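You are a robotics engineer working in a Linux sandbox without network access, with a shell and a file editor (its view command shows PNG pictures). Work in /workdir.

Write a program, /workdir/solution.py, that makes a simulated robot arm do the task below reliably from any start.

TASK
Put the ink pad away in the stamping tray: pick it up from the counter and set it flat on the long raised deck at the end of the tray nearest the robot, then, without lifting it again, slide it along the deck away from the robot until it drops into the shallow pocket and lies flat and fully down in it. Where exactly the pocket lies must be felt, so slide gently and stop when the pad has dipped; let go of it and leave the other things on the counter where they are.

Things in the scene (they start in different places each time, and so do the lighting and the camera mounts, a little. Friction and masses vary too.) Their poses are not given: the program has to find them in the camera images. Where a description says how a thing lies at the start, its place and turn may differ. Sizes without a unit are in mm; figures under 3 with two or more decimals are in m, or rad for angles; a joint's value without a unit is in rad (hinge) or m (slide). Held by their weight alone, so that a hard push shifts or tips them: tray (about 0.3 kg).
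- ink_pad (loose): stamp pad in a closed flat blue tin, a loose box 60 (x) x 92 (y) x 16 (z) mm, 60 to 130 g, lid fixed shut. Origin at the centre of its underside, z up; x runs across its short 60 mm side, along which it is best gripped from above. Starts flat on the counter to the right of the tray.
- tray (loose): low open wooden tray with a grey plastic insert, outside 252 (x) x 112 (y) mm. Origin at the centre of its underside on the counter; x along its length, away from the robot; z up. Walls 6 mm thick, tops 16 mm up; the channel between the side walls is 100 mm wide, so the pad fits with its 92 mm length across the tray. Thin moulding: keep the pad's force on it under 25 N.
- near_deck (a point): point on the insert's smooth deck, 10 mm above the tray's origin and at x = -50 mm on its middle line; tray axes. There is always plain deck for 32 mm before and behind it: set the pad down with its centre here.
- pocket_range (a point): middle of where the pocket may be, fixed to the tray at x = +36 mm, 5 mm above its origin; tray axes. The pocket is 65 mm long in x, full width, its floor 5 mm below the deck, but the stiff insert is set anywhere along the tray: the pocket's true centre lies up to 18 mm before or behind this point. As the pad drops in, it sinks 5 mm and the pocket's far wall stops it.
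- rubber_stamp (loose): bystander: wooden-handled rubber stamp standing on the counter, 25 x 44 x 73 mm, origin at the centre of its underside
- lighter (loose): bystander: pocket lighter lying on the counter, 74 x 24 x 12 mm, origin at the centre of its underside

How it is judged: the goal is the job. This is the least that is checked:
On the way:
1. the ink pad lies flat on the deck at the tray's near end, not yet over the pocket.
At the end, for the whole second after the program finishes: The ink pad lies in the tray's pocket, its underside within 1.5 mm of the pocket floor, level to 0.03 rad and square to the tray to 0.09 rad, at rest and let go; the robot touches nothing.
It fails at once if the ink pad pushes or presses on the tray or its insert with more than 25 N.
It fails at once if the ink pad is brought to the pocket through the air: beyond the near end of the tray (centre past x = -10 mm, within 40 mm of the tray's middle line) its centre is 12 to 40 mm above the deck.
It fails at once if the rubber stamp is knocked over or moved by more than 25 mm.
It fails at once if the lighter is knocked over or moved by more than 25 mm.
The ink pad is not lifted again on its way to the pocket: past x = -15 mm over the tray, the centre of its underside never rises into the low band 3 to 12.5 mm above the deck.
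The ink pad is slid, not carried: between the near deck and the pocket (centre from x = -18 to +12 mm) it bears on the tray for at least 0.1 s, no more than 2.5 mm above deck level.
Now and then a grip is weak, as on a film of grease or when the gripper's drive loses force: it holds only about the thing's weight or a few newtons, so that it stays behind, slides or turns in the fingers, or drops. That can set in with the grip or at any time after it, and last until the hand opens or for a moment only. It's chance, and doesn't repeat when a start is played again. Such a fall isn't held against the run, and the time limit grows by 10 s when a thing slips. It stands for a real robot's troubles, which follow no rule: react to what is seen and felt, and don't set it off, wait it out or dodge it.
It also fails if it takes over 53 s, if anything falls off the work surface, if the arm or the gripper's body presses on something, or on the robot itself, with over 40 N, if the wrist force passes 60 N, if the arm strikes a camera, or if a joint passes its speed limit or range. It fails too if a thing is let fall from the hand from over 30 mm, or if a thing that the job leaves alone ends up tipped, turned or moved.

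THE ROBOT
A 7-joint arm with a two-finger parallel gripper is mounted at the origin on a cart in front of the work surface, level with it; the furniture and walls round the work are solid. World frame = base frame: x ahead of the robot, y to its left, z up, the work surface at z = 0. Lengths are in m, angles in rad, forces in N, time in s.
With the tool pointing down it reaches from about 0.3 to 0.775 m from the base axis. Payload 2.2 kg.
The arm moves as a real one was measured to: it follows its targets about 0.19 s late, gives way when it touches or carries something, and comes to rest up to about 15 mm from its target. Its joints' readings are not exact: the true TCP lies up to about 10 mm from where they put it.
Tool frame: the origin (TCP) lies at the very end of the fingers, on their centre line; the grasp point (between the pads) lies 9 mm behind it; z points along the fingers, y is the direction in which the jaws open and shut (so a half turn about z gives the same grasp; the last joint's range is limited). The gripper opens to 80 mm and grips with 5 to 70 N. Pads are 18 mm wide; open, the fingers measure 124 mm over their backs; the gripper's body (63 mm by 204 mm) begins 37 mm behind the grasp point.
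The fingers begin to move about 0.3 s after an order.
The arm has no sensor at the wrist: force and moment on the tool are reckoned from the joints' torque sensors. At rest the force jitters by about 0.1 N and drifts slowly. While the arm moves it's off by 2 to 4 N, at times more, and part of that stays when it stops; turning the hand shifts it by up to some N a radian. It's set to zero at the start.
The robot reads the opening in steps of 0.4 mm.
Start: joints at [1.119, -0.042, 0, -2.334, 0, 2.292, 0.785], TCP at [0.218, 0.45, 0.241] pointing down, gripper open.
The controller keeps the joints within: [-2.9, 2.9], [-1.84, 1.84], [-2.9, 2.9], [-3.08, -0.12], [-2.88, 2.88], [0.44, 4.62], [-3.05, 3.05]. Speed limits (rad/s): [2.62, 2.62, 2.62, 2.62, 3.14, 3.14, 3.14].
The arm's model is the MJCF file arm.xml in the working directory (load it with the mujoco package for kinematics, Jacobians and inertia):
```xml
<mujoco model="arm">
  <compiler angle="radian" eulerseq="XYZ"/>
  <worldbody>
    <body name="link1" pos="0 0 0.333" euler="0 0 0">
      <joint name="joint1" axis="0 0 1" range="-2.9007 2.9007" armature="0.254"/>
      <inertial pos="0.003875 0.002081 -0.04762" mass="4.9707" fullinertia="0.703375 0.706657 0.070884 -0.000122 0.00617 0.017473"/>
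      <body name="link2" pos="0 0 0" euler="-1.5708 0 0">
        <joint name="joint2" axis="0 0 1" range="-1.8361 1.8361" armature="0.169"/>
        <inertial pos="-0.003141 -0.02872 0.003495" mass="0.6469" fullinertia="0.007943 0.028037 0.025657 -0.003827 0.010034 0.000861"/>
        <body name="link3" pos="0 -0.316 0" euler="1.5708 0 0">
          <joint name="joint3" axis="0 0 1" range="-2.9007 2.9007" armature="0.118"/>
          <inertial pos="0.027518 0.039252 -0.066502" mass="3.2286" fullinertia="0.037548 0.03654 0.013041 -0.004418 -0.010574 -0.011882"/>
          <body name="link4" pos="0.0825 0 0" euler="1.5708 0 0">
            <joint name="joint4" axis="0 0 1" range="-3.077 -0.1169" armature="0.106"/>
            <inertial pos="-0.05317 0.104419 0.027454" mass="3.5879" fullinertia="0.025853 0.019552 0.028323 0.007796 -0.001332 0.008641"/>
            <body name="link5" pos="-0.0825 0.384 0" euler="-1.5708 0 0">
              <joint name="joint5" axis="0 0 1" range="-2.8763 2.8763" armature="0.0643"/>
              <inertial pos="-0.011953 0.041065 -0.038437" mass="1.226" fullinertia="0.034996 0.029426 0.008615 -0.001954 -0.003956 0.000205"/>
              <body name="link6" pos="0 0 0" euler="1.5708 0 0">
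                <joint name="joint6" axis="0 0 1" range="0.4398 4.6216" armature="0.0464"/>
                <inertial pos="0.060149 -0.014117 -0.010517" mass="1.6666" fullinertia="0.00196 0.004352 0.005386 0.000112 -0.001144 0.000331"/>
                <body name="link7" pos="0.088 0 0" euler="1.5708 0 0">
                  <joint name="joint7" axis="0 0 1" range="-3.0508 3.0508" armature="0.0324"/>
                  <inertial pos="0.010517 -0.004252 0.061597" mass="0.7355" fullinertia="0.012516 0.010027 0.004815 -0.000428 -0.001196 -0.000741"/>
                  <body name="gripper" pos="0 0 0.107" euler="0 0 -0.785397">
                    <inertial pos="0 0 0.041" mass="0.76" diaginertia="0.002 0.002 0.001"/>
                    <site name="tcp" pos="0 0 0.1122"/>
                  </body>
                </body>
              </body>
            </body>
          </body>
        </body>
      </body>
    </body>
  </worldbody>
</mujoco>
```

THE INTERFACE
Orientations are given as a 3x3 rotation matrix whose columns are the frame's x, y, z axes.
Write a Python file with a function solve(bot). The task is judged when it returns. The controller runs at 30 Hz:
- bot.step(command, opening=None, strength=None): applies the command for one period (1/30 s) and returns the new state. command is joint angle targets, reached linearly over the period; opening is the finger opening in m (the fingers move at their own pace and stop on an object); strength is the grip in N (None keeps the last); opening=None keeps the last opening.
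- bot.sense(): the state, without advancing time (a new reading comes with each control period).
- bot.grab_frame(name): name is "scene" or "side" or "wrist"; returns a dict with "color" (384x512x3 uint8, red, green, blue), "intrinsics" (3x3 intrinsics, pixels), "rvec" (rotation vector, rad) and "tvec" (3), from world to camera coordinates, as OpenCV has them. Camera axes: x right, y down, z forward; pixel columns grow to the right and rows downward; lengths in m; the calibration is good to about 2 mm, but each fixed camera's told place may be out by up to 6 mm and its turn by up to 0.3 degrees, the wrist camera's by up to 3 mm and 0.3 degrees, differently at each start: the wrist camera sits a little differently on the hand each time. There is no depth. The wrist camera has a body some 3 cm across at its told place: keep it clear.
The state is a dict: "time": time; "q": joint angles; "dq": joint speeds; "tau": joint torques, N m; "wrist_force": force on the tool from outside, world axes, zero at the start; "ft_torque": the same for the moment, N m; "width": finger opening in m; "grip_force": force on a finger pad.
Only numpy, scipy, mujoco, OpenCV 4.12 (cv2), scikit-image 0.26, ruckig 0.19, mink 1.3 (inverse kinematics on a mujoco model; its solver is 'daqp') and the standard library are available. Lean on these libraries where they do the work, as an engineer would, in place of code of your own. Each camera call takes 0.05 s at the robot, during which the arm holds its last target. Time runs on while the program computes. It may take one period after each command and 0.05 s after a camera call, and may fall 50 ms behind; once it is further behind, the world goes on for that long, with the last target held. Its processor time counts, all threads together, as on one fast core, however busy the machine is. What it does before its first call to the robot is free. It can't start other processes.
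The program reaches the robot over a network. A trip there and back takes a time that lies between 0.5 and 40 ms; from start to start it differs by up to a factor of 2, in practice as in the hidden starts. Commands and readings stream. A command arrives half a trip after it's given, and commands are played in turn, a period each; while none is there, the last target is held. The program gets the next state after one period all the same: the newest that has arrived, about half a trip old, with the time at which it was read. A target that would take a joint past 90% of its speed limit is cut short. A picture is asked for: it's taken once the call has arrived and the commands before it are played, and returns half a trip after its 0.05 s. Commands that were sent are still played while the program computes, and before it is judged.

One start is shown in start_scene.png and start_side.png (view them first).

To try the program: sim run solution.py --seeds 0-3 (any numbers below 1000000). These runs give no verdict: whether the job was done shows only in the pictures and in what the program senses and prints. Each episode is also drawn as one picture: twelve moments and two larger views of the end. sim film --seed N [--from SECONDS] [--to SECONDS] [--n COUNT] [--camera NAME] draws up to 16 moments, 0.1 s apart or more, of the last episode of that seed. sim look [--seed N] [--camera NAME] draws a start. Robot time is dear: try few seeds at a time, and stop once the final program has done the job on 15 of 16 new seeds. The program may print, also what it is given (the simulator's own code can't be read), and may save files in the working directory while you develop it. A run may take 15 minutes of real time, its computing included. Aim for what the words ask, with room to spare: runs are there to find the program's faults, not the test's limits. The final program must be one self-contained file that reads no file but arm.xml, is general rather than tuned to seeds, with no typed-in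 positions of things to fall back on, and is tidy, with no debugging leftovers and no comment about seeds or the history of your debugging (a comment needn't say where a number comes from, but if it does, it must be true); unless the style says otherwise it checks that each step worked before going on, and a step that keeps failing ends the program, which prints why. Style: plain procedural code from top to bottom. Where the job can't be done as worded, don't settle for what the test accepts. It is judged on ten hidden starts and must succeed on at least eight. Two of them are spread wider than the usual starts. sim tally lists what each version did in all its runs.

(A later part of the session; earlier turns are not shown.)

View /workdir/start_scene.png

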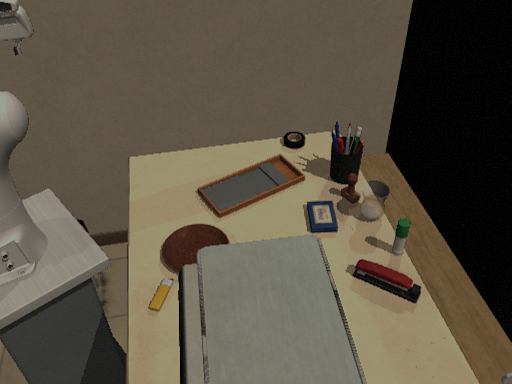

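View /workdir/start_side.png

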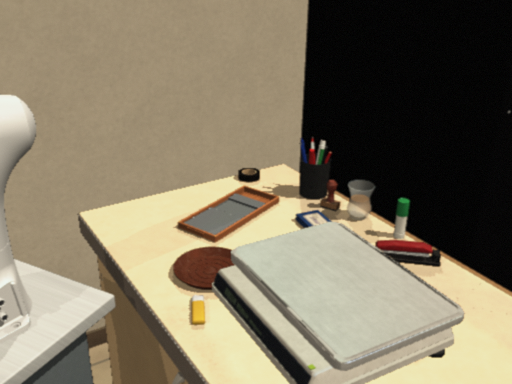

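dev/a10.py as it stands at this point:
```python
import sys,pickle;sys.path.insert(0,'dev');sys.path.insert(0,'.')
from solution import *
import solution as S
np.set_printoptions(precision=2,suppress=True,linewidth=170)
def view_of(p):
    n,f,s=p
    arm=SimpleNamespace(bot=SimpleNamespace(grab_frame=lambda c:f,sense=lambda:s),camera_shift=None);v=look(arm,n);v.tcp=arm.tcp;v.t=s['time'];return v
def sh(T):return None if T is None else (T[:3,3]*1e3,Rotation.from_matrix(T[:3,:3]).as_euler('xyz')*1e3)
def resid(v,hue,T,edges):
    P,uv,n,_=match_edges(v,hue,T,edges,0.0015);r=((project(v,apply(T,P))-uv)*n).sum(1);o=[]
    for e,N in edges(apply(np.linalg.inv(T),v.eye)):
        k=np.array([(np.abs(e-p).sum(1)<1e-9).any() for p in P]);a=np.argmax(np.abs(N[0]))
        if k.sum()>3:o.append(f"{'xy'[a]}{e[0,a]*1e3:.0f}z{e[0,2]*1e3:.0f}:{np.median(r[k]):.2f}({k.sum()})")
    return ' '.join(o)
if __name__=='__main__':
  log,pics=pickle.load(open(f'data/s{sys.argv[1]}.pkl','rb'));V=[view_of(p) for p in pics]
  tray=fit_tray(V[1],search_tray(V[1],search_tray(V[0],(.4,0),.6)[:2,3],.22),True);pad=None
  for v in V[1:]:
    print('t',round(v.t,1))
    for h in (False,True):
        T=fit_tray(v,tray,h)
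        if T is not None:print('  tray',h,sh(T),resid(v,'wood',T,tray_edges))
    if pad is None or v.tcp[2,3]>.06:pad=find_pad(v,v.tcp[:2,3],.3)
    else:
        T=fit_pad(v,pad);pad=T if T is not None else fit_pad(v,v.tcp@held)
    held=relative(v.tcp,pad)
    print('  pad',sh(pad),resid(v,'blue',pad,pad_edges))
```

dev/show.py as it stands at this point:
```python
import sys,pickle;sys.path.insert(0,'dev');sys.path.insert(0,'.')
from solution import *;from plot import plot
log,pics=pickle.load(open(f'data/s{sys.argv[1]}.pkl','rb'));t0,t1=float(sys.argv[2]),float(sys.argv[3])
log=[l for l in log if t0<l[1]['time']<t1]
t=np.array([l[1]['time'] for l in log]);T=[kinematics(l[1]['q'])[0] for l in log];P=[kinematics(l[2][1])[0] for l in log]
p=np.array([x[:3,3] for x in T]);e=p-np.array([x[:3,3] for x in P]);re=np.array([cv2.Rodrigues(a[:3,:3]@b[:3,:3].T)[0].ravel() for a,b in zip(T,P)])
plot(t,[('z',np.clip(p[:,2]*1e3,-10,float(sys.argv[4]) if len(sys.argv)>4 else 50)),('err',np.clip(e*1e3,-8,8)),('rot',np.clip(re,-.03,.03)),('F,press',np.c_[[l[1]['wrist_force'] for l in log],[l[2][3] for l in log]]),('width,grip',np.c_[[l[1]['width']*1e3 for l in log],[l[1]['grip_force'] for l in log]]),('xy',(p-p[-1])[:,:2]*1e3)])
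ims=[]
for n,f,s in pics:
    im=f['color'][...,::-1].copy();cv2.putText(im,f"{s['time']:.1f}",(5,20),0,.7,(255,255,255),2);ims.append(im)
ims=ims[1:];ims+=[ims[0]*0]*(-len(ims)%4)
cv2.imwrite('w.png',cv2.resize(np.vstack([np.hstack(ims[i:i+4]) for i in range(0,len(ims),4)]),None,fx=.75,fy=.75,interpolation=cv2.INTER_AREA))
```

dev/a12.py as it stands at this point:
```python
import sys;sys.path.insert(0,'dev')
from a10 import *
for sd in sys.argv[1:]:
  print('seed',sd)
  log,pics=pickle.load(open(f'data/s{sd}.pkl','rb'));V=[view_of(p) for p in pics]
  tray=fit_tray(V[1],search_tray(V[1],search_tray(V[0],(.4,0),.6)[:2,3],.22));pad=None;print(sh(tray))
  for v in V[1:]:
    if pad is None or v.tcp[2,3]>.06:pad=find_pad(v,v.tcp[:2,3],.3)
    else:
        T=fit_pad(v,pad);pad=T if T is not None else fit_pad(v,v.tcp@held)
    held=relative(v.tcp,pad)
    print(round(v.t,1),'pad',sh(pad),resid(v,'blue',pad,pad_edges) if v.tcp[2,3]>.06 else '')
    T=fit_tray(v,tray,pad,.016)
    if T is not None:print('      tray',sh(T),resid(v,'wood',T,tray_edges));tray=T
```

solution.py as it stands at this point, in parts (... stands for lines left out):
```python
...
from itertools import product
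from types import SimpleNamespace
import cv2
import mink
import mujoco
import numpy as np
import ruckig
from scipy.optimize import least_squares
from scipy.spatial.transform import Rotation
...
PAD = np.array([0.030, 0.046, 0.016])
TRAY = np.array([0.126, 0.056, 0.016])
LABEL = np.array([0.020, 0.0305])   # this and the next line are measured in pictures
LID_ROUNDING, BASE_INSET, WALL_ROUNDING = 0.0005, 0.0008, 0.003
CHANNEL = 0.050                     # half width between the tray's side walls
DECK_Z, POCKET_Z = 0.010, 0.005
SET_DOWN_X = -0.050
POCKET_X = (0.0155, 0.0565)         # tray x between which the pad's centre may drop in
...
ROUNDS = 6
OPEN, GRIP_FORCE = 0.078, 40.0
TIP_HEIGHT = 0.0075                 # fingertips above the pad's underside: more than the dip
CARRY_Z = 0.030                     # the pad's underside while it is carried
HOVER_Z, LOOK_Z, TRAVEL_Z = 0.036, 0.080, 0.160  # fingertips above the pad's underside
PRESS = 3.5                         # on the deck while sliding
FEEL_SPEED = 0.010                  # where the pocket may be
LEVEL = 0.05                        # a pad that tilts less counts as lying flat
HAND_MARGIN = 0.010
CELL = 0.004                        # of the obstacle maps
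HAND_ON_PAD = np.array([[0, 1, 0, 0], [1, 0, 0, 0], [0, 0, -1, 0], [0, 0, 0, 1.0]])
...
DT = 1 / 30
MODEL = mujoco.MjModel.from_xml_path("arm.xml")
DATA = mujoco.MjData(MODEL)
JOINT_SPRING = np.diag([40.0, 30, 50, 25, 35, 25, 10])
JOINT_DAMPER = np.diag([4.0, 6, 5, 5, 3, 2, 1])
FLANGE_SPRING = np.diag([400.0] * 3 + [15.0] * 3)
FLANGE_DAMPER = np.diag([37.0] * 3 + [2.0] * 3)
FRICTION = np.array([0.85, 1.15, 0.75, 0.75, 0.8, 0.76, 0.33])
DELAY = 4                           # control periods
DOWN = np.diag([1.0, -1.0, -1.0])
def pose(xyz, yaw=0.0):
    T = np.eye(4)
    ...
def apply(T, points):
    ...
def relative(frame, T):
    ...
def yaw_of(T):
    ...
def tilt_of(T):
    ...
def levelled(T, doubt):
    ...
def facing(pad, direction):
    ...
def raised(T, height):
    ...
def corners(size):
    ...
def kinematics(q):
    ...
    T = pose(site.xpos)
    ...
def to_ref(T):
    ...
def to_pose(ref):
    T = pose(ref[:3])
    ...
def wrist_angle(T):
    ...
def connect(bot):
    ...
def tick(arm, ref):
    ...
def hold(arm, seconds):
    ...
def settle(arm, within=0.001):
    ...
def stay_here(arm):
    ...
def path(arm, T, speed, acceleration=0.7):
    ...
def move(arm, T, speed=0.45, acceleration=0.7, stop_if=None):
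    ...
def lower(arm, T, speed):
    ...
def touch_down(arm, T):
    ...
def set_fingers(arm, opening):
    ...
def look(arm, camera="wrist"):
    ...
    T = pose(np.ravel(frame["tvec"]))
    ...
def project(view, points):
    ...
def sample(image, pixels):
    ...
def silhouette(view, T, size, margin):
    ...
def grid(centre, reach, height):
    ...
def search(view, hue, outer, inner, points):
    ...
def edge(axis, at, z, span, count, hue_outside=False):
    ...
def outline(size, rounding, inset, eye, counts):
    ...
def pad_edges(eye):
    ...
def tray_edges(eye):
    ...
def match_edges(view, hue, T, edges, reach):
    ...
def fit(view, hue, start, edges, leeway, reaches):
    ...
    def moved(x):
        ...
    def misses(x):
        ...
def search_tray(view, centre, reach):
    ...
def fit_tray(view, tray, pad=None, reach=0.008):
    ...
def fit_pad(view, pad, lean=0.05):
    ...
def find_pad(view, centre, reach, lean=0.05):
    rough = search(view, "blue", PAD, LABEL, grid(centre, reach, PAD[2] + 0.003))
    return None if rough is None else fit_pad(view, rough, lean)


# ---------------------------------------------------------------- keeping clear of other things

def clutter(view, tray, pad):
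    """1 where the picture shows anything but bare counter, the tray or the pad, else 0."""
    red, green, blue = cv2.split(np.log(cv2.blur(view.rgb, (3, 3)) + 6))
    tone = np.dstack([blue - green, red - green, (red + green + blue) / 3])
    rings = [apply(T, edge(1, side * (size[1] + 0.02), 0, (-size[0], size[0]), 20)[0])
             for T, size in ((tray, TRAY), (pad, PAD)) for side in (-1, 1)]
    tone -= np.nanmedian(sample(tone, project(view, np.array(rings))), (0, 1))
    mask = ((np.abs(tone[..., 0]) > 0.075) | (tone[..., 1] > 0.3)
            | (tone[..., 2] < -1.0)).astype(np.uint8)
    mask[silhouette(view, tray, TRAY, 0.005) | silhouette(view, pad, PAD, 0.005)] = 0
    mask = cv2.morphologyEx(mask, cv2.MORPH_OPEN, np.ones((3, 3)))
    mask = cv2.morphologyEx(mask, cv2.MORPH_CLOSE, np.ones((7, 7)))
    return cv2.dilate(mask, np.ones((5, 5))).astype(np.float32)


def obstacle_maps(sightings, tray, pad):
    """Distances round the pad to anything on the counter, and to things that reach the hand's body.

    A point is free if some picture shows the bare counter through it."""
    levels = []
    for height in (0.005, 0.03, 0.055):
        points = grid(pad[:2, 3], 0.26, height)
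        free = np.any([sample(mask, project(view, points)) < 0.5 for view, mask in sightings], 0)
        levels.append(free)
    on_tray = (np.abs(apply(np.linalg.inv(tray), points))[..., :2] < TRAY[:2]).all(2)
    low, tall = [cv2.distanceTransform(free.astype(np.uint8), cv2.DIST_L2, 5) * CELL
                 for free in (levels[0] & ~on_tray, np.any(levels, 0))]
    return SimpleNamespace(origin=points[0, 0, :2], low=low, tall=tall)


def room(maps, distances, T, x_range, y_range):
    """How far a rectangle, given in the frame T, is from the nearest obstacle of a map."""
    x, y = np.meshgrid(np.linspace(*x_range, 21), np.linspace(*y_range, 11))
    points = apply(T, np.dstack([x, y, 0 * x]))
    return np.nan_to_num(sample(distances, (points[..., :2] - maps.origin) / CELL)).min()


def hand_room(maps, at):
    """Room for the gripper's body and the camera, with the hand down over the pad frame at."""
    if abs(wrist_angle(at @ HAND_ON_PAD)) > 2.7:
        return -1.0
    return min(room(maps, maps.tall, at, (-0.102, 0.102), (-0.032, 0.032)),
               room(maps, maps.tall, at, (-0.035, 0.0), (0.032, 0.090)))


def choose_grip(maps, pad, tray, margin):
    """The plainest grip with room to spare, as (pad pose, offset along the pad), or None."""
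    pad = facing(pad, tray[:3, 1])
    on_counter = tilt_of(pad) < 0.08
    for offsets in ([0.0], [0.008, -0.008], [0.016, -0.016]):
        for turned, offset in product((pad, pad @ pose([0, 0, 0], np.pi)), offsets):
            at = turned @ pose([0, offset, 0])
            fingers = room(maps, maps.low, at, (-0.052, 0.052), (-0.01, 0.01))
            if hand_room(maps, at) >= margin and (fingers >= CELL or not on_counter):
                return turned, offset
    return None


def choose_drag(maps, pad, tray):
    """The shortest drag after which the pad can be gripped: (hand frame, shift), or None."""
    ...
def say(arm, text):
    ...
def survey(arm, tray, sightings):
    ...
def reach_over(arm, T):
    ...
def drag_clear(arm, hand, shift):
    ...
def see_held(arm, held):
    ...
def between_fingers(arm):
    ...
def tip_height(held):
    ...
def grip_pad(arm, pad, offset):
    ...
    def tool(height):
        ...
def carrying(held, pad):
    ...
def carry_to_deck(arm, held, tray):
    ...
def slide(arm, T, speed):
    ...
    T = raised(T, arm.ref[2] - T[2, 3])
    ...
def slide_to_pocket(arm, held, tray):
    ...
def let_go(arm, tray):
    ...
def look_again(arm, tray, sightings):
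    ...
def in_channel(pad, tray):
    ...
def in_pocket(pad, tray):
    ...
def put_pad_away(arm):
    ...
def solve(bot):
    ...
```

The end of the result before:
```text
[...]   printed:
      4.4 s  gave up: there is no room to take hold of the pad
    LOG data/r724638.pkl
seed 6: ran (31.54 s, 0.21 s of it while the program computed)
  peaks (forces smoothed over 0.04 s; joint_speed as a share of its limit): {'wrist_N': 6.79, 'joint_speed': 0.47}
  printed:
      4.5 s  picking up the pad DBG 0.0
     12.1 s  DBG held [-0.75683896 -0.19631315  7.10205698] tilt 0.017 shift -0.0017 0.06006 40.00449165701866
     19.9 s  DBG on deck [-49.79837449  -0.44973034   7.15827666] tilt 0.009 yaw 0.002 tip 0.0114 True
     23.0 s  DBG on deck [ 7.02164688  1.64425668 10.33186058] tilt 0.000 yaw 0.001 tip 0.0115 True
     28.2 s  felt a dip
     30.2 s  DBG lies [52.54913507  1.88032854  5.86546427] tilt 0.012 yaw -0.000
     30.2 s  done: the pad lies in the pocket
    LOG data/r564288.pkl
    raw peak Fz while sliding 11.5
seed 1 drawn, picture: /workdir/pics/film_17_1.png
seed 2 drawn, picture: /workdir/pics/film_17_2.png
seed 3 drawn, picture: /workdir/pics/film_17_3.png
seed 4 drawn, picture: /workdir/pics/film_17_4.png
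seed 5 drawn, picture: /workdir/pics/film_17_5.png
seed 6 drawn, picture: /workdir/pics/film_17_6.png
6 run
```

```bash
cd /workdir; cat > dev/maps.py <<'E'
import sys;sys.path.insert(0,'dev')
from a10 import *
import time
rows=[]
for sd in sys.argv[1:]:
  log,pics=pickle.load(open(f'data/s{sd}.pkl' if sd.isdigit() else sd,'rb'));V=[view_of(p) for p in pics if p[0]=='wrist'];v0=view_of(pics[0])
  tray=fit_tray(V[0],search_tray(V[0],search_tray(v0,(.4,0),.6)[:2,3],.22));pad=find_pad(V[0],tray[:2,3],.48,.002)
  si=[(V[0],clutter(V[0],tray,pad))];pad=fit_pad(V[1],pad,.01);si.append((V[1],clutter(V[1],tray,pad)))
  t=time.process_time();m=obstacle_maps(si,tray,pad);g=choose_grip(m,pad,tray,HAND_MARGIN);d=None if g else choose_drag(m,pad,tray)
  print(sd,'grip',g and (round(yaw_of(relative(tray,g[0])),2),g[1]),'drag',d and (round(yaw_of(d[0]),2),d[1][:2,3]*1e3),'room',hand_room(m,facing(pad,tray[:3,1])),round(time.process_time()-t,2))
  row=[]
  for v,k in si:
    im=v.rgb[...,::-1].astype(np.uint8).copy();cv2.drawContours(im,cv2.findContours(k.astype(np.uint8),cv2.RETR_LIST,cv2.CHAIN_APPROX_NONE)[0],-1,(255,255,0));row.append(im)
  im=np.full((*m.low.shape,3),255,np.uint8);im[m.low==0]=(150,150,150);im[m.tall==0]=(0,0,255);im=cv2.resize(im,None,fx=4,fy=4,interpolation=0)
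  def box(T,a,b,c):cv2.polylines(im,[((apply(T,np.array([[a,b,0],[-a,b,0],[-a,-b,0],[a,-b,0]]))[:,:2]-m.origin)*1000+2).astype(np.int32)],True,c)
  box(pad,.03,.046,(255,0,0));box(pad,.102,.032,(0,150,0))
  if d:box(d[1]@pad,.03,.046,(255,0,255));box(d[0],.102,.032,(255,0,255))
  row.append(cv2.resize(im[::-1],(384,384),interpolation=cv2.INTER_AREA));cv2.putText(row[-1],sd[-10:],(5,20),0,.7,(0,0,0),2);rows.append(np.hstack(row))
cv2.imwrite('m2.png',np.vstack(rows))
E
python dev/maps.py 1 4 5 0; python dev/show.py 6 9 30
```

View /workdir/m2.png

View /workdir/m.png

```text
1 grip None drag (np.float64(-0.83), array([17.22, 41.57])) room 0.0 0.06
4 grip None drag None room 0.0 0.16
5 grip None drag None room 0.0 0.07
0 grip (np.float64(1.22), 0.0) drag None room 0.011162508 0.01
```

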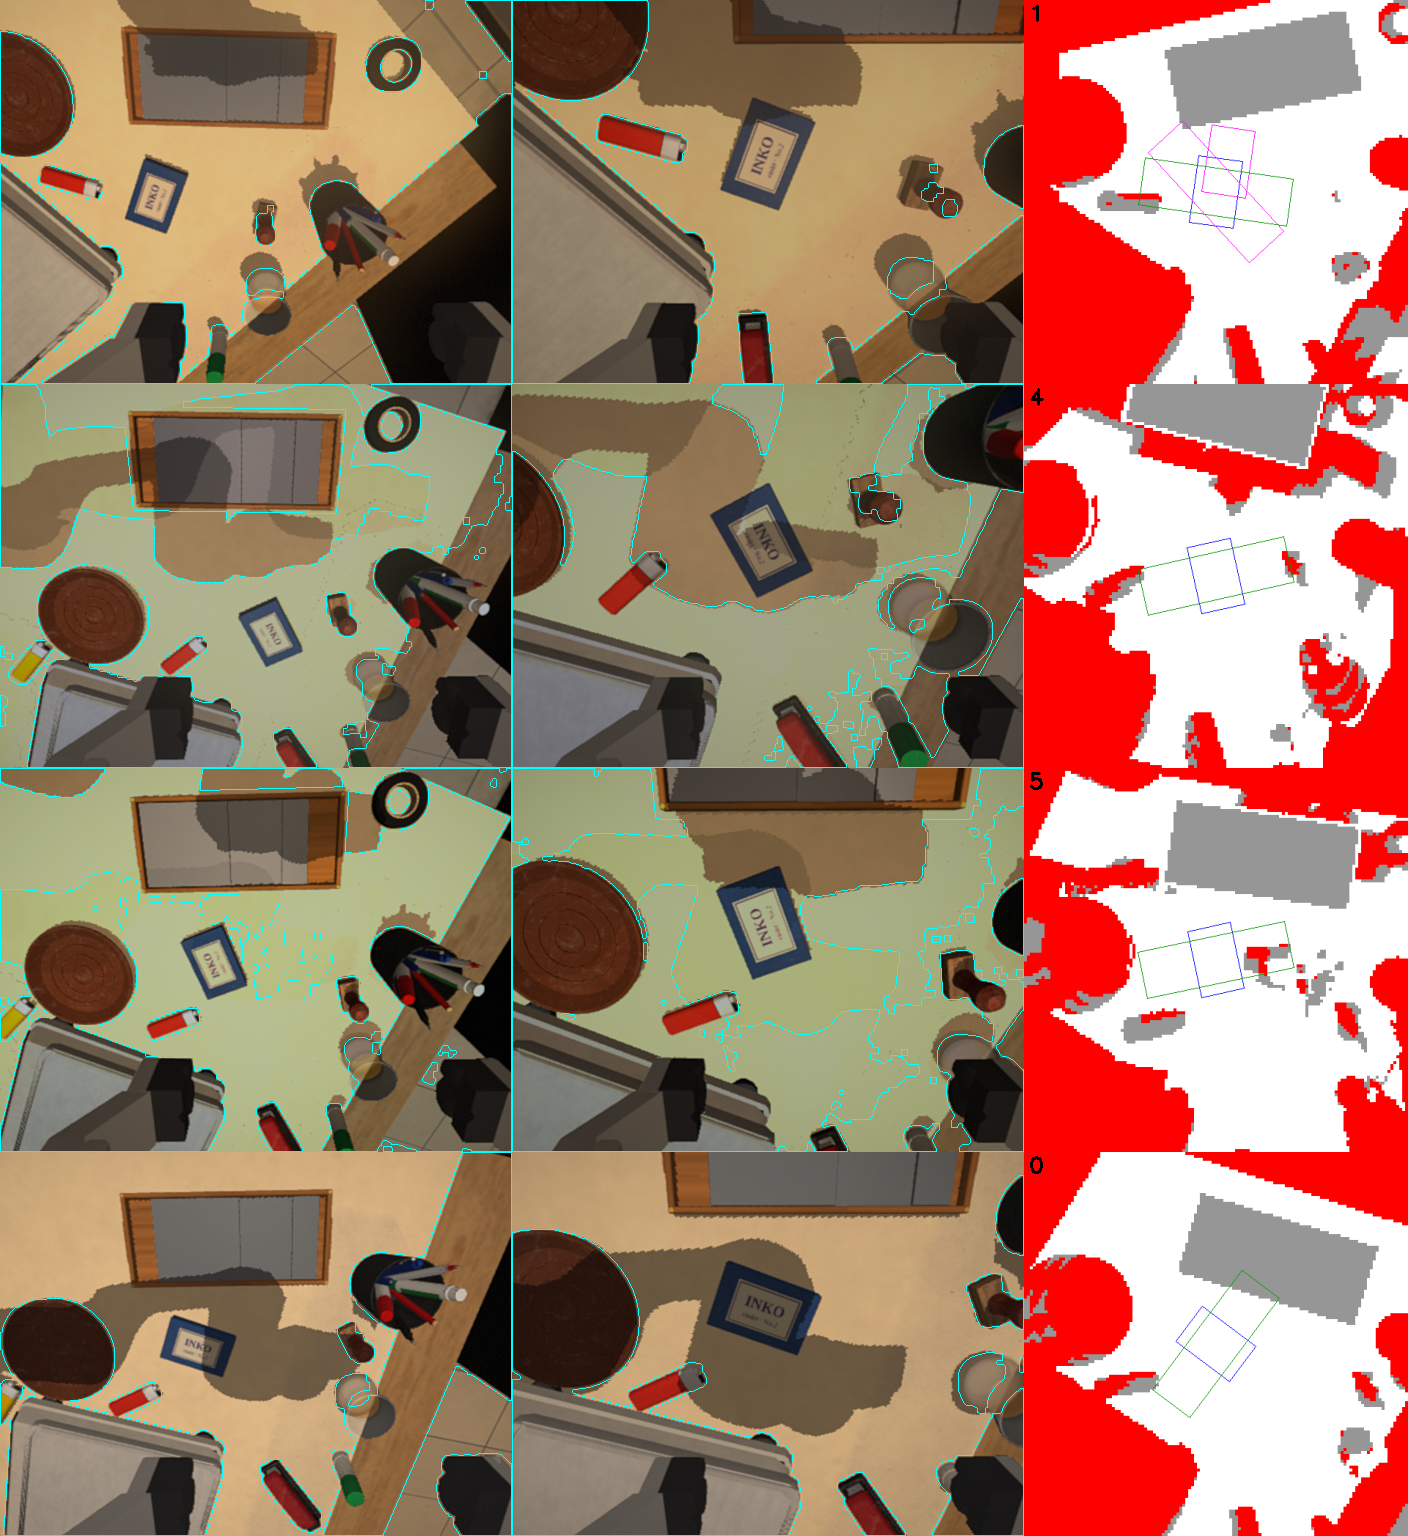

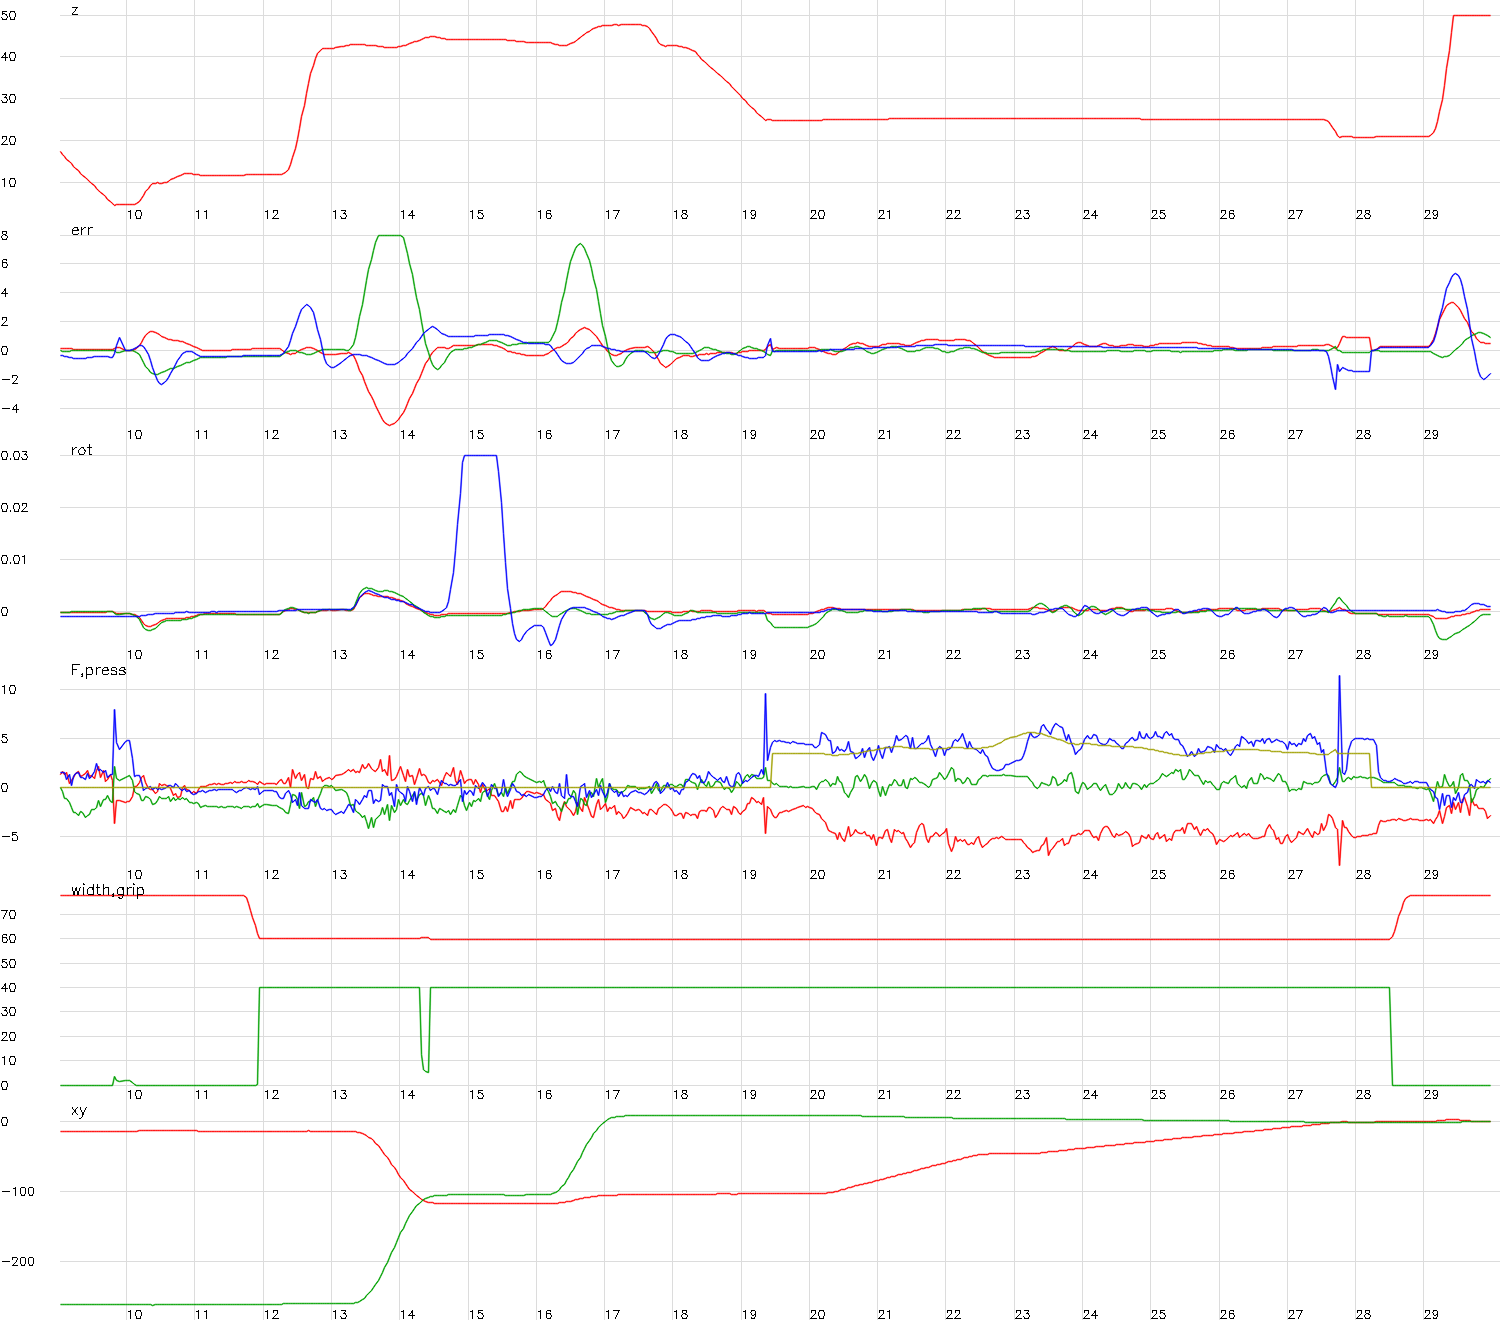

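```bash
cd /workdir; python - <<'E'
s=open('solution.py').read()
def rep(a,b):
    global s
    assert s.count(a)==1,(s.count(a),a);s=s.replace(a,b)
def between(a,b,new):
    global s
    i=s.index(a);j=s.index(b,i);s=s[:i]+new+s[j:]
between("def clutter","def room(",'''def clutter(view, tray, pad):
    """Masks of all things but the tray and the pad, and of those among them that may be tall."""
    red, green, blue = cv2.split(np.log(cv2.blur(view.rgb, (3, 3)) + 6))
    tone = np.dstack([blue - green, red - green, green])
    rings = [apply(T, edge(1, side * (size[1] + 0.02), 0, (-size[0], size[0]), 20)[0])
             for T, size in ((tray, TRAY), (pad, PAD)) for side in (-1, 1)]
    grey, brown, light = cv2.split(
        tone - np.nanmedian(sample(tone, project(view, np.array(rings))), (0, 1)))
    known = silhouette(view, tray, TRAY, 0.005) | silhouette(view, pad, PAD, 0.005)

    # The counter's own range, lit and shaded, tells what is too brown or too dark for it.
    like_counter = (np.abs(grey) < 0.13) & (np.abs(brown) < 0.33) & (light > -1.0) & ~known
    like_counter = cv2.erode(like_counter.astype(np.uint8), np.ones((7, 7))) > 0
    brownest = np.percentile(brown[like_counter], 96)
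    darkest = np.percentile(light[like_counter], 3)
    things = (grey > 0.17) | (brown > brownest + 0.08) | (light < darkest - 0.25)
    # Glass is only a little greyer than its surroundings.
    surroundings = cv2.medianBlur(np.clip(128 + 400 * grey, 0, 255).astype(np.uint8), 101)
    things |= grey - (surroundings - 128.0) / 400 > 0.07

    things = cv2.morphologyEx((things & ~known).astype(np.uint8), cv2.MORPH_OPEN, np.ones((3, 3)))
    things = cv2.morphologyEx(things, cv2.MORPH_CLOSE, np.ones((7, 7)))
    things = cv2.dilate(things, np.ones((5, 5)))

    # The lighter, told by its bright red and its size, lies well below the hand's body.
    tall = things.copy()
    per_metre = view.K[0, 0] / (view.eye[2] - pad[2, 3])
    vivid = ((brown > brownest + 0.55) & (brown + light > -0.45)).astype(np.uint8)
    for contour in cv2.findContours(vivid, cv2.RETR_EXTERNAL, cv2.CHAIN_APPROX_SIMPLE)[0]:
        centre, sides, angle = cv2.minAreaRect(contour)
        if 0.04 < max(sides) / per_metre < 0.075 and 0.014 < min(sides) / per_metre < 0.03:
            grown = [side + per_metre * (0.05 if side == max(sides) else 0.014) for side in sides]
            cv2.fillConvexPoly(tall, cv2.boxPoints((centre, grown, angle)).astype(np.int32), 0)
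    return things.astype(np.float32), tall.astype(np.float32)


def obstacle_maps(sightings, tray, pad):
    """Distances round the pad to anything on the counter, and to things that reach the hand's body.

    A point is free if some picture shows the bare counter through it."""
    def free(height, kind):
        points = grid(pad[:2, 3], 0.26, pad[2, 3] + height)
        return np.any([sample(masks[kind], project(view, points)) < 0.5
                       for view, masks in sightings], 0)

    points = grid(pad[:2, 3], 0.26, 0)
    on_tray = (np.abs(apply(np.linalg.inv(tray), points))[..., :2] < TRAY[:2]).all(2)
    low = free(0.005, 0) & ~on_tray
    tall = free(0.01, 1) | free(0.03, 1) | free(0.055, 1)
    low, tall = [cv2.distanceTransform(cells.astype(np.uint8), cv2.DIST_L2, 5) * CELL
                 for cells in (low, tall)]
    return SimpleNamespace(origin=points[0, 0, :2], low=low, tall=tall)


''')
open('solution.py','w').write(s)
s=open('dev/maps.py').read()
s=s.replace("cv2.drawContours(im,cv2.findContours(k.astype(np.uint8),cv2.RETR_LIST,cv2.CHAIN_APPROX_NONE)[0],-1,(255,255,0))","[cv2.drawContours(im,cv2.findContours(kk.astype(np.uint8),cv2.RETR_LIST,cv2.CHAIN_APPROX_NONE)[0],-1,c) for kk,c in zip(k,((255,0,0),(255,255,0)))]")
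s=s.replace("cv2.imwrite('m2.png',np.vstack(rows))","for i in range(0,len(rows),5):cv2.imwrite(f'm{2+i//5}.png',np.vstack(rows[i:i+5]))")
open('dev/maps.py','w').write(s)
E
cp data/r468095.pkl data/s9.pkl; cp data/r133889.pkl data/s40.pkl; cp data/r275341.pkl data/s49.pkl; cp data/r568197.pkl data/s38.pkl
python dev/maps.py 1 4 5 0 2 3 6 9 12 21 38 40 49
```

View /workdir/m2.png

View /workdir/m3.png

View /workdir/m4.png

```text
1 grip (np.float64(-0.36), 0.0) drag None room 0.029569387 0.01
4 grip None drag (np.float64(0.79), array([-41.57,  17.22])) room 0.0 0.09
5 grip (np.float64(0.36), -0.008) drag None room 0.009625 0.01
0 grip (np.float64(1.22), 0.0) drag None room 0.019469576 0.01
2 grip (np.float64(-1.16), 0.0) drag None room 0.03568915 0.01
3 grip (np.float64(-1.59), 0.0) drag None room -1.0 0.01
6 grip (np.float64(-0.79), 0.0) drag None room 0.05203247 0.01
9 grip None drag (np.float64(0.12), array([ 0., 30.])) room 0.0 0.02
12 grip None drag (np.float64(0.84), array([-55.43,  22.96])) room 0.0 0.14
21 grip None drag (np.float64(0.79), array([-41.57,  17.22])) room 0.0 0.09
38 grip None drag (np.float64(1.09), array([ 0., 80.])) room 0.0 0.15
40 grip (np.float64(0.58), 0.0) drag None room 0.022211825 0.01
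49 grip (np.float64(-0.58), 0.0) drag None room 0.0223752 0.01
```

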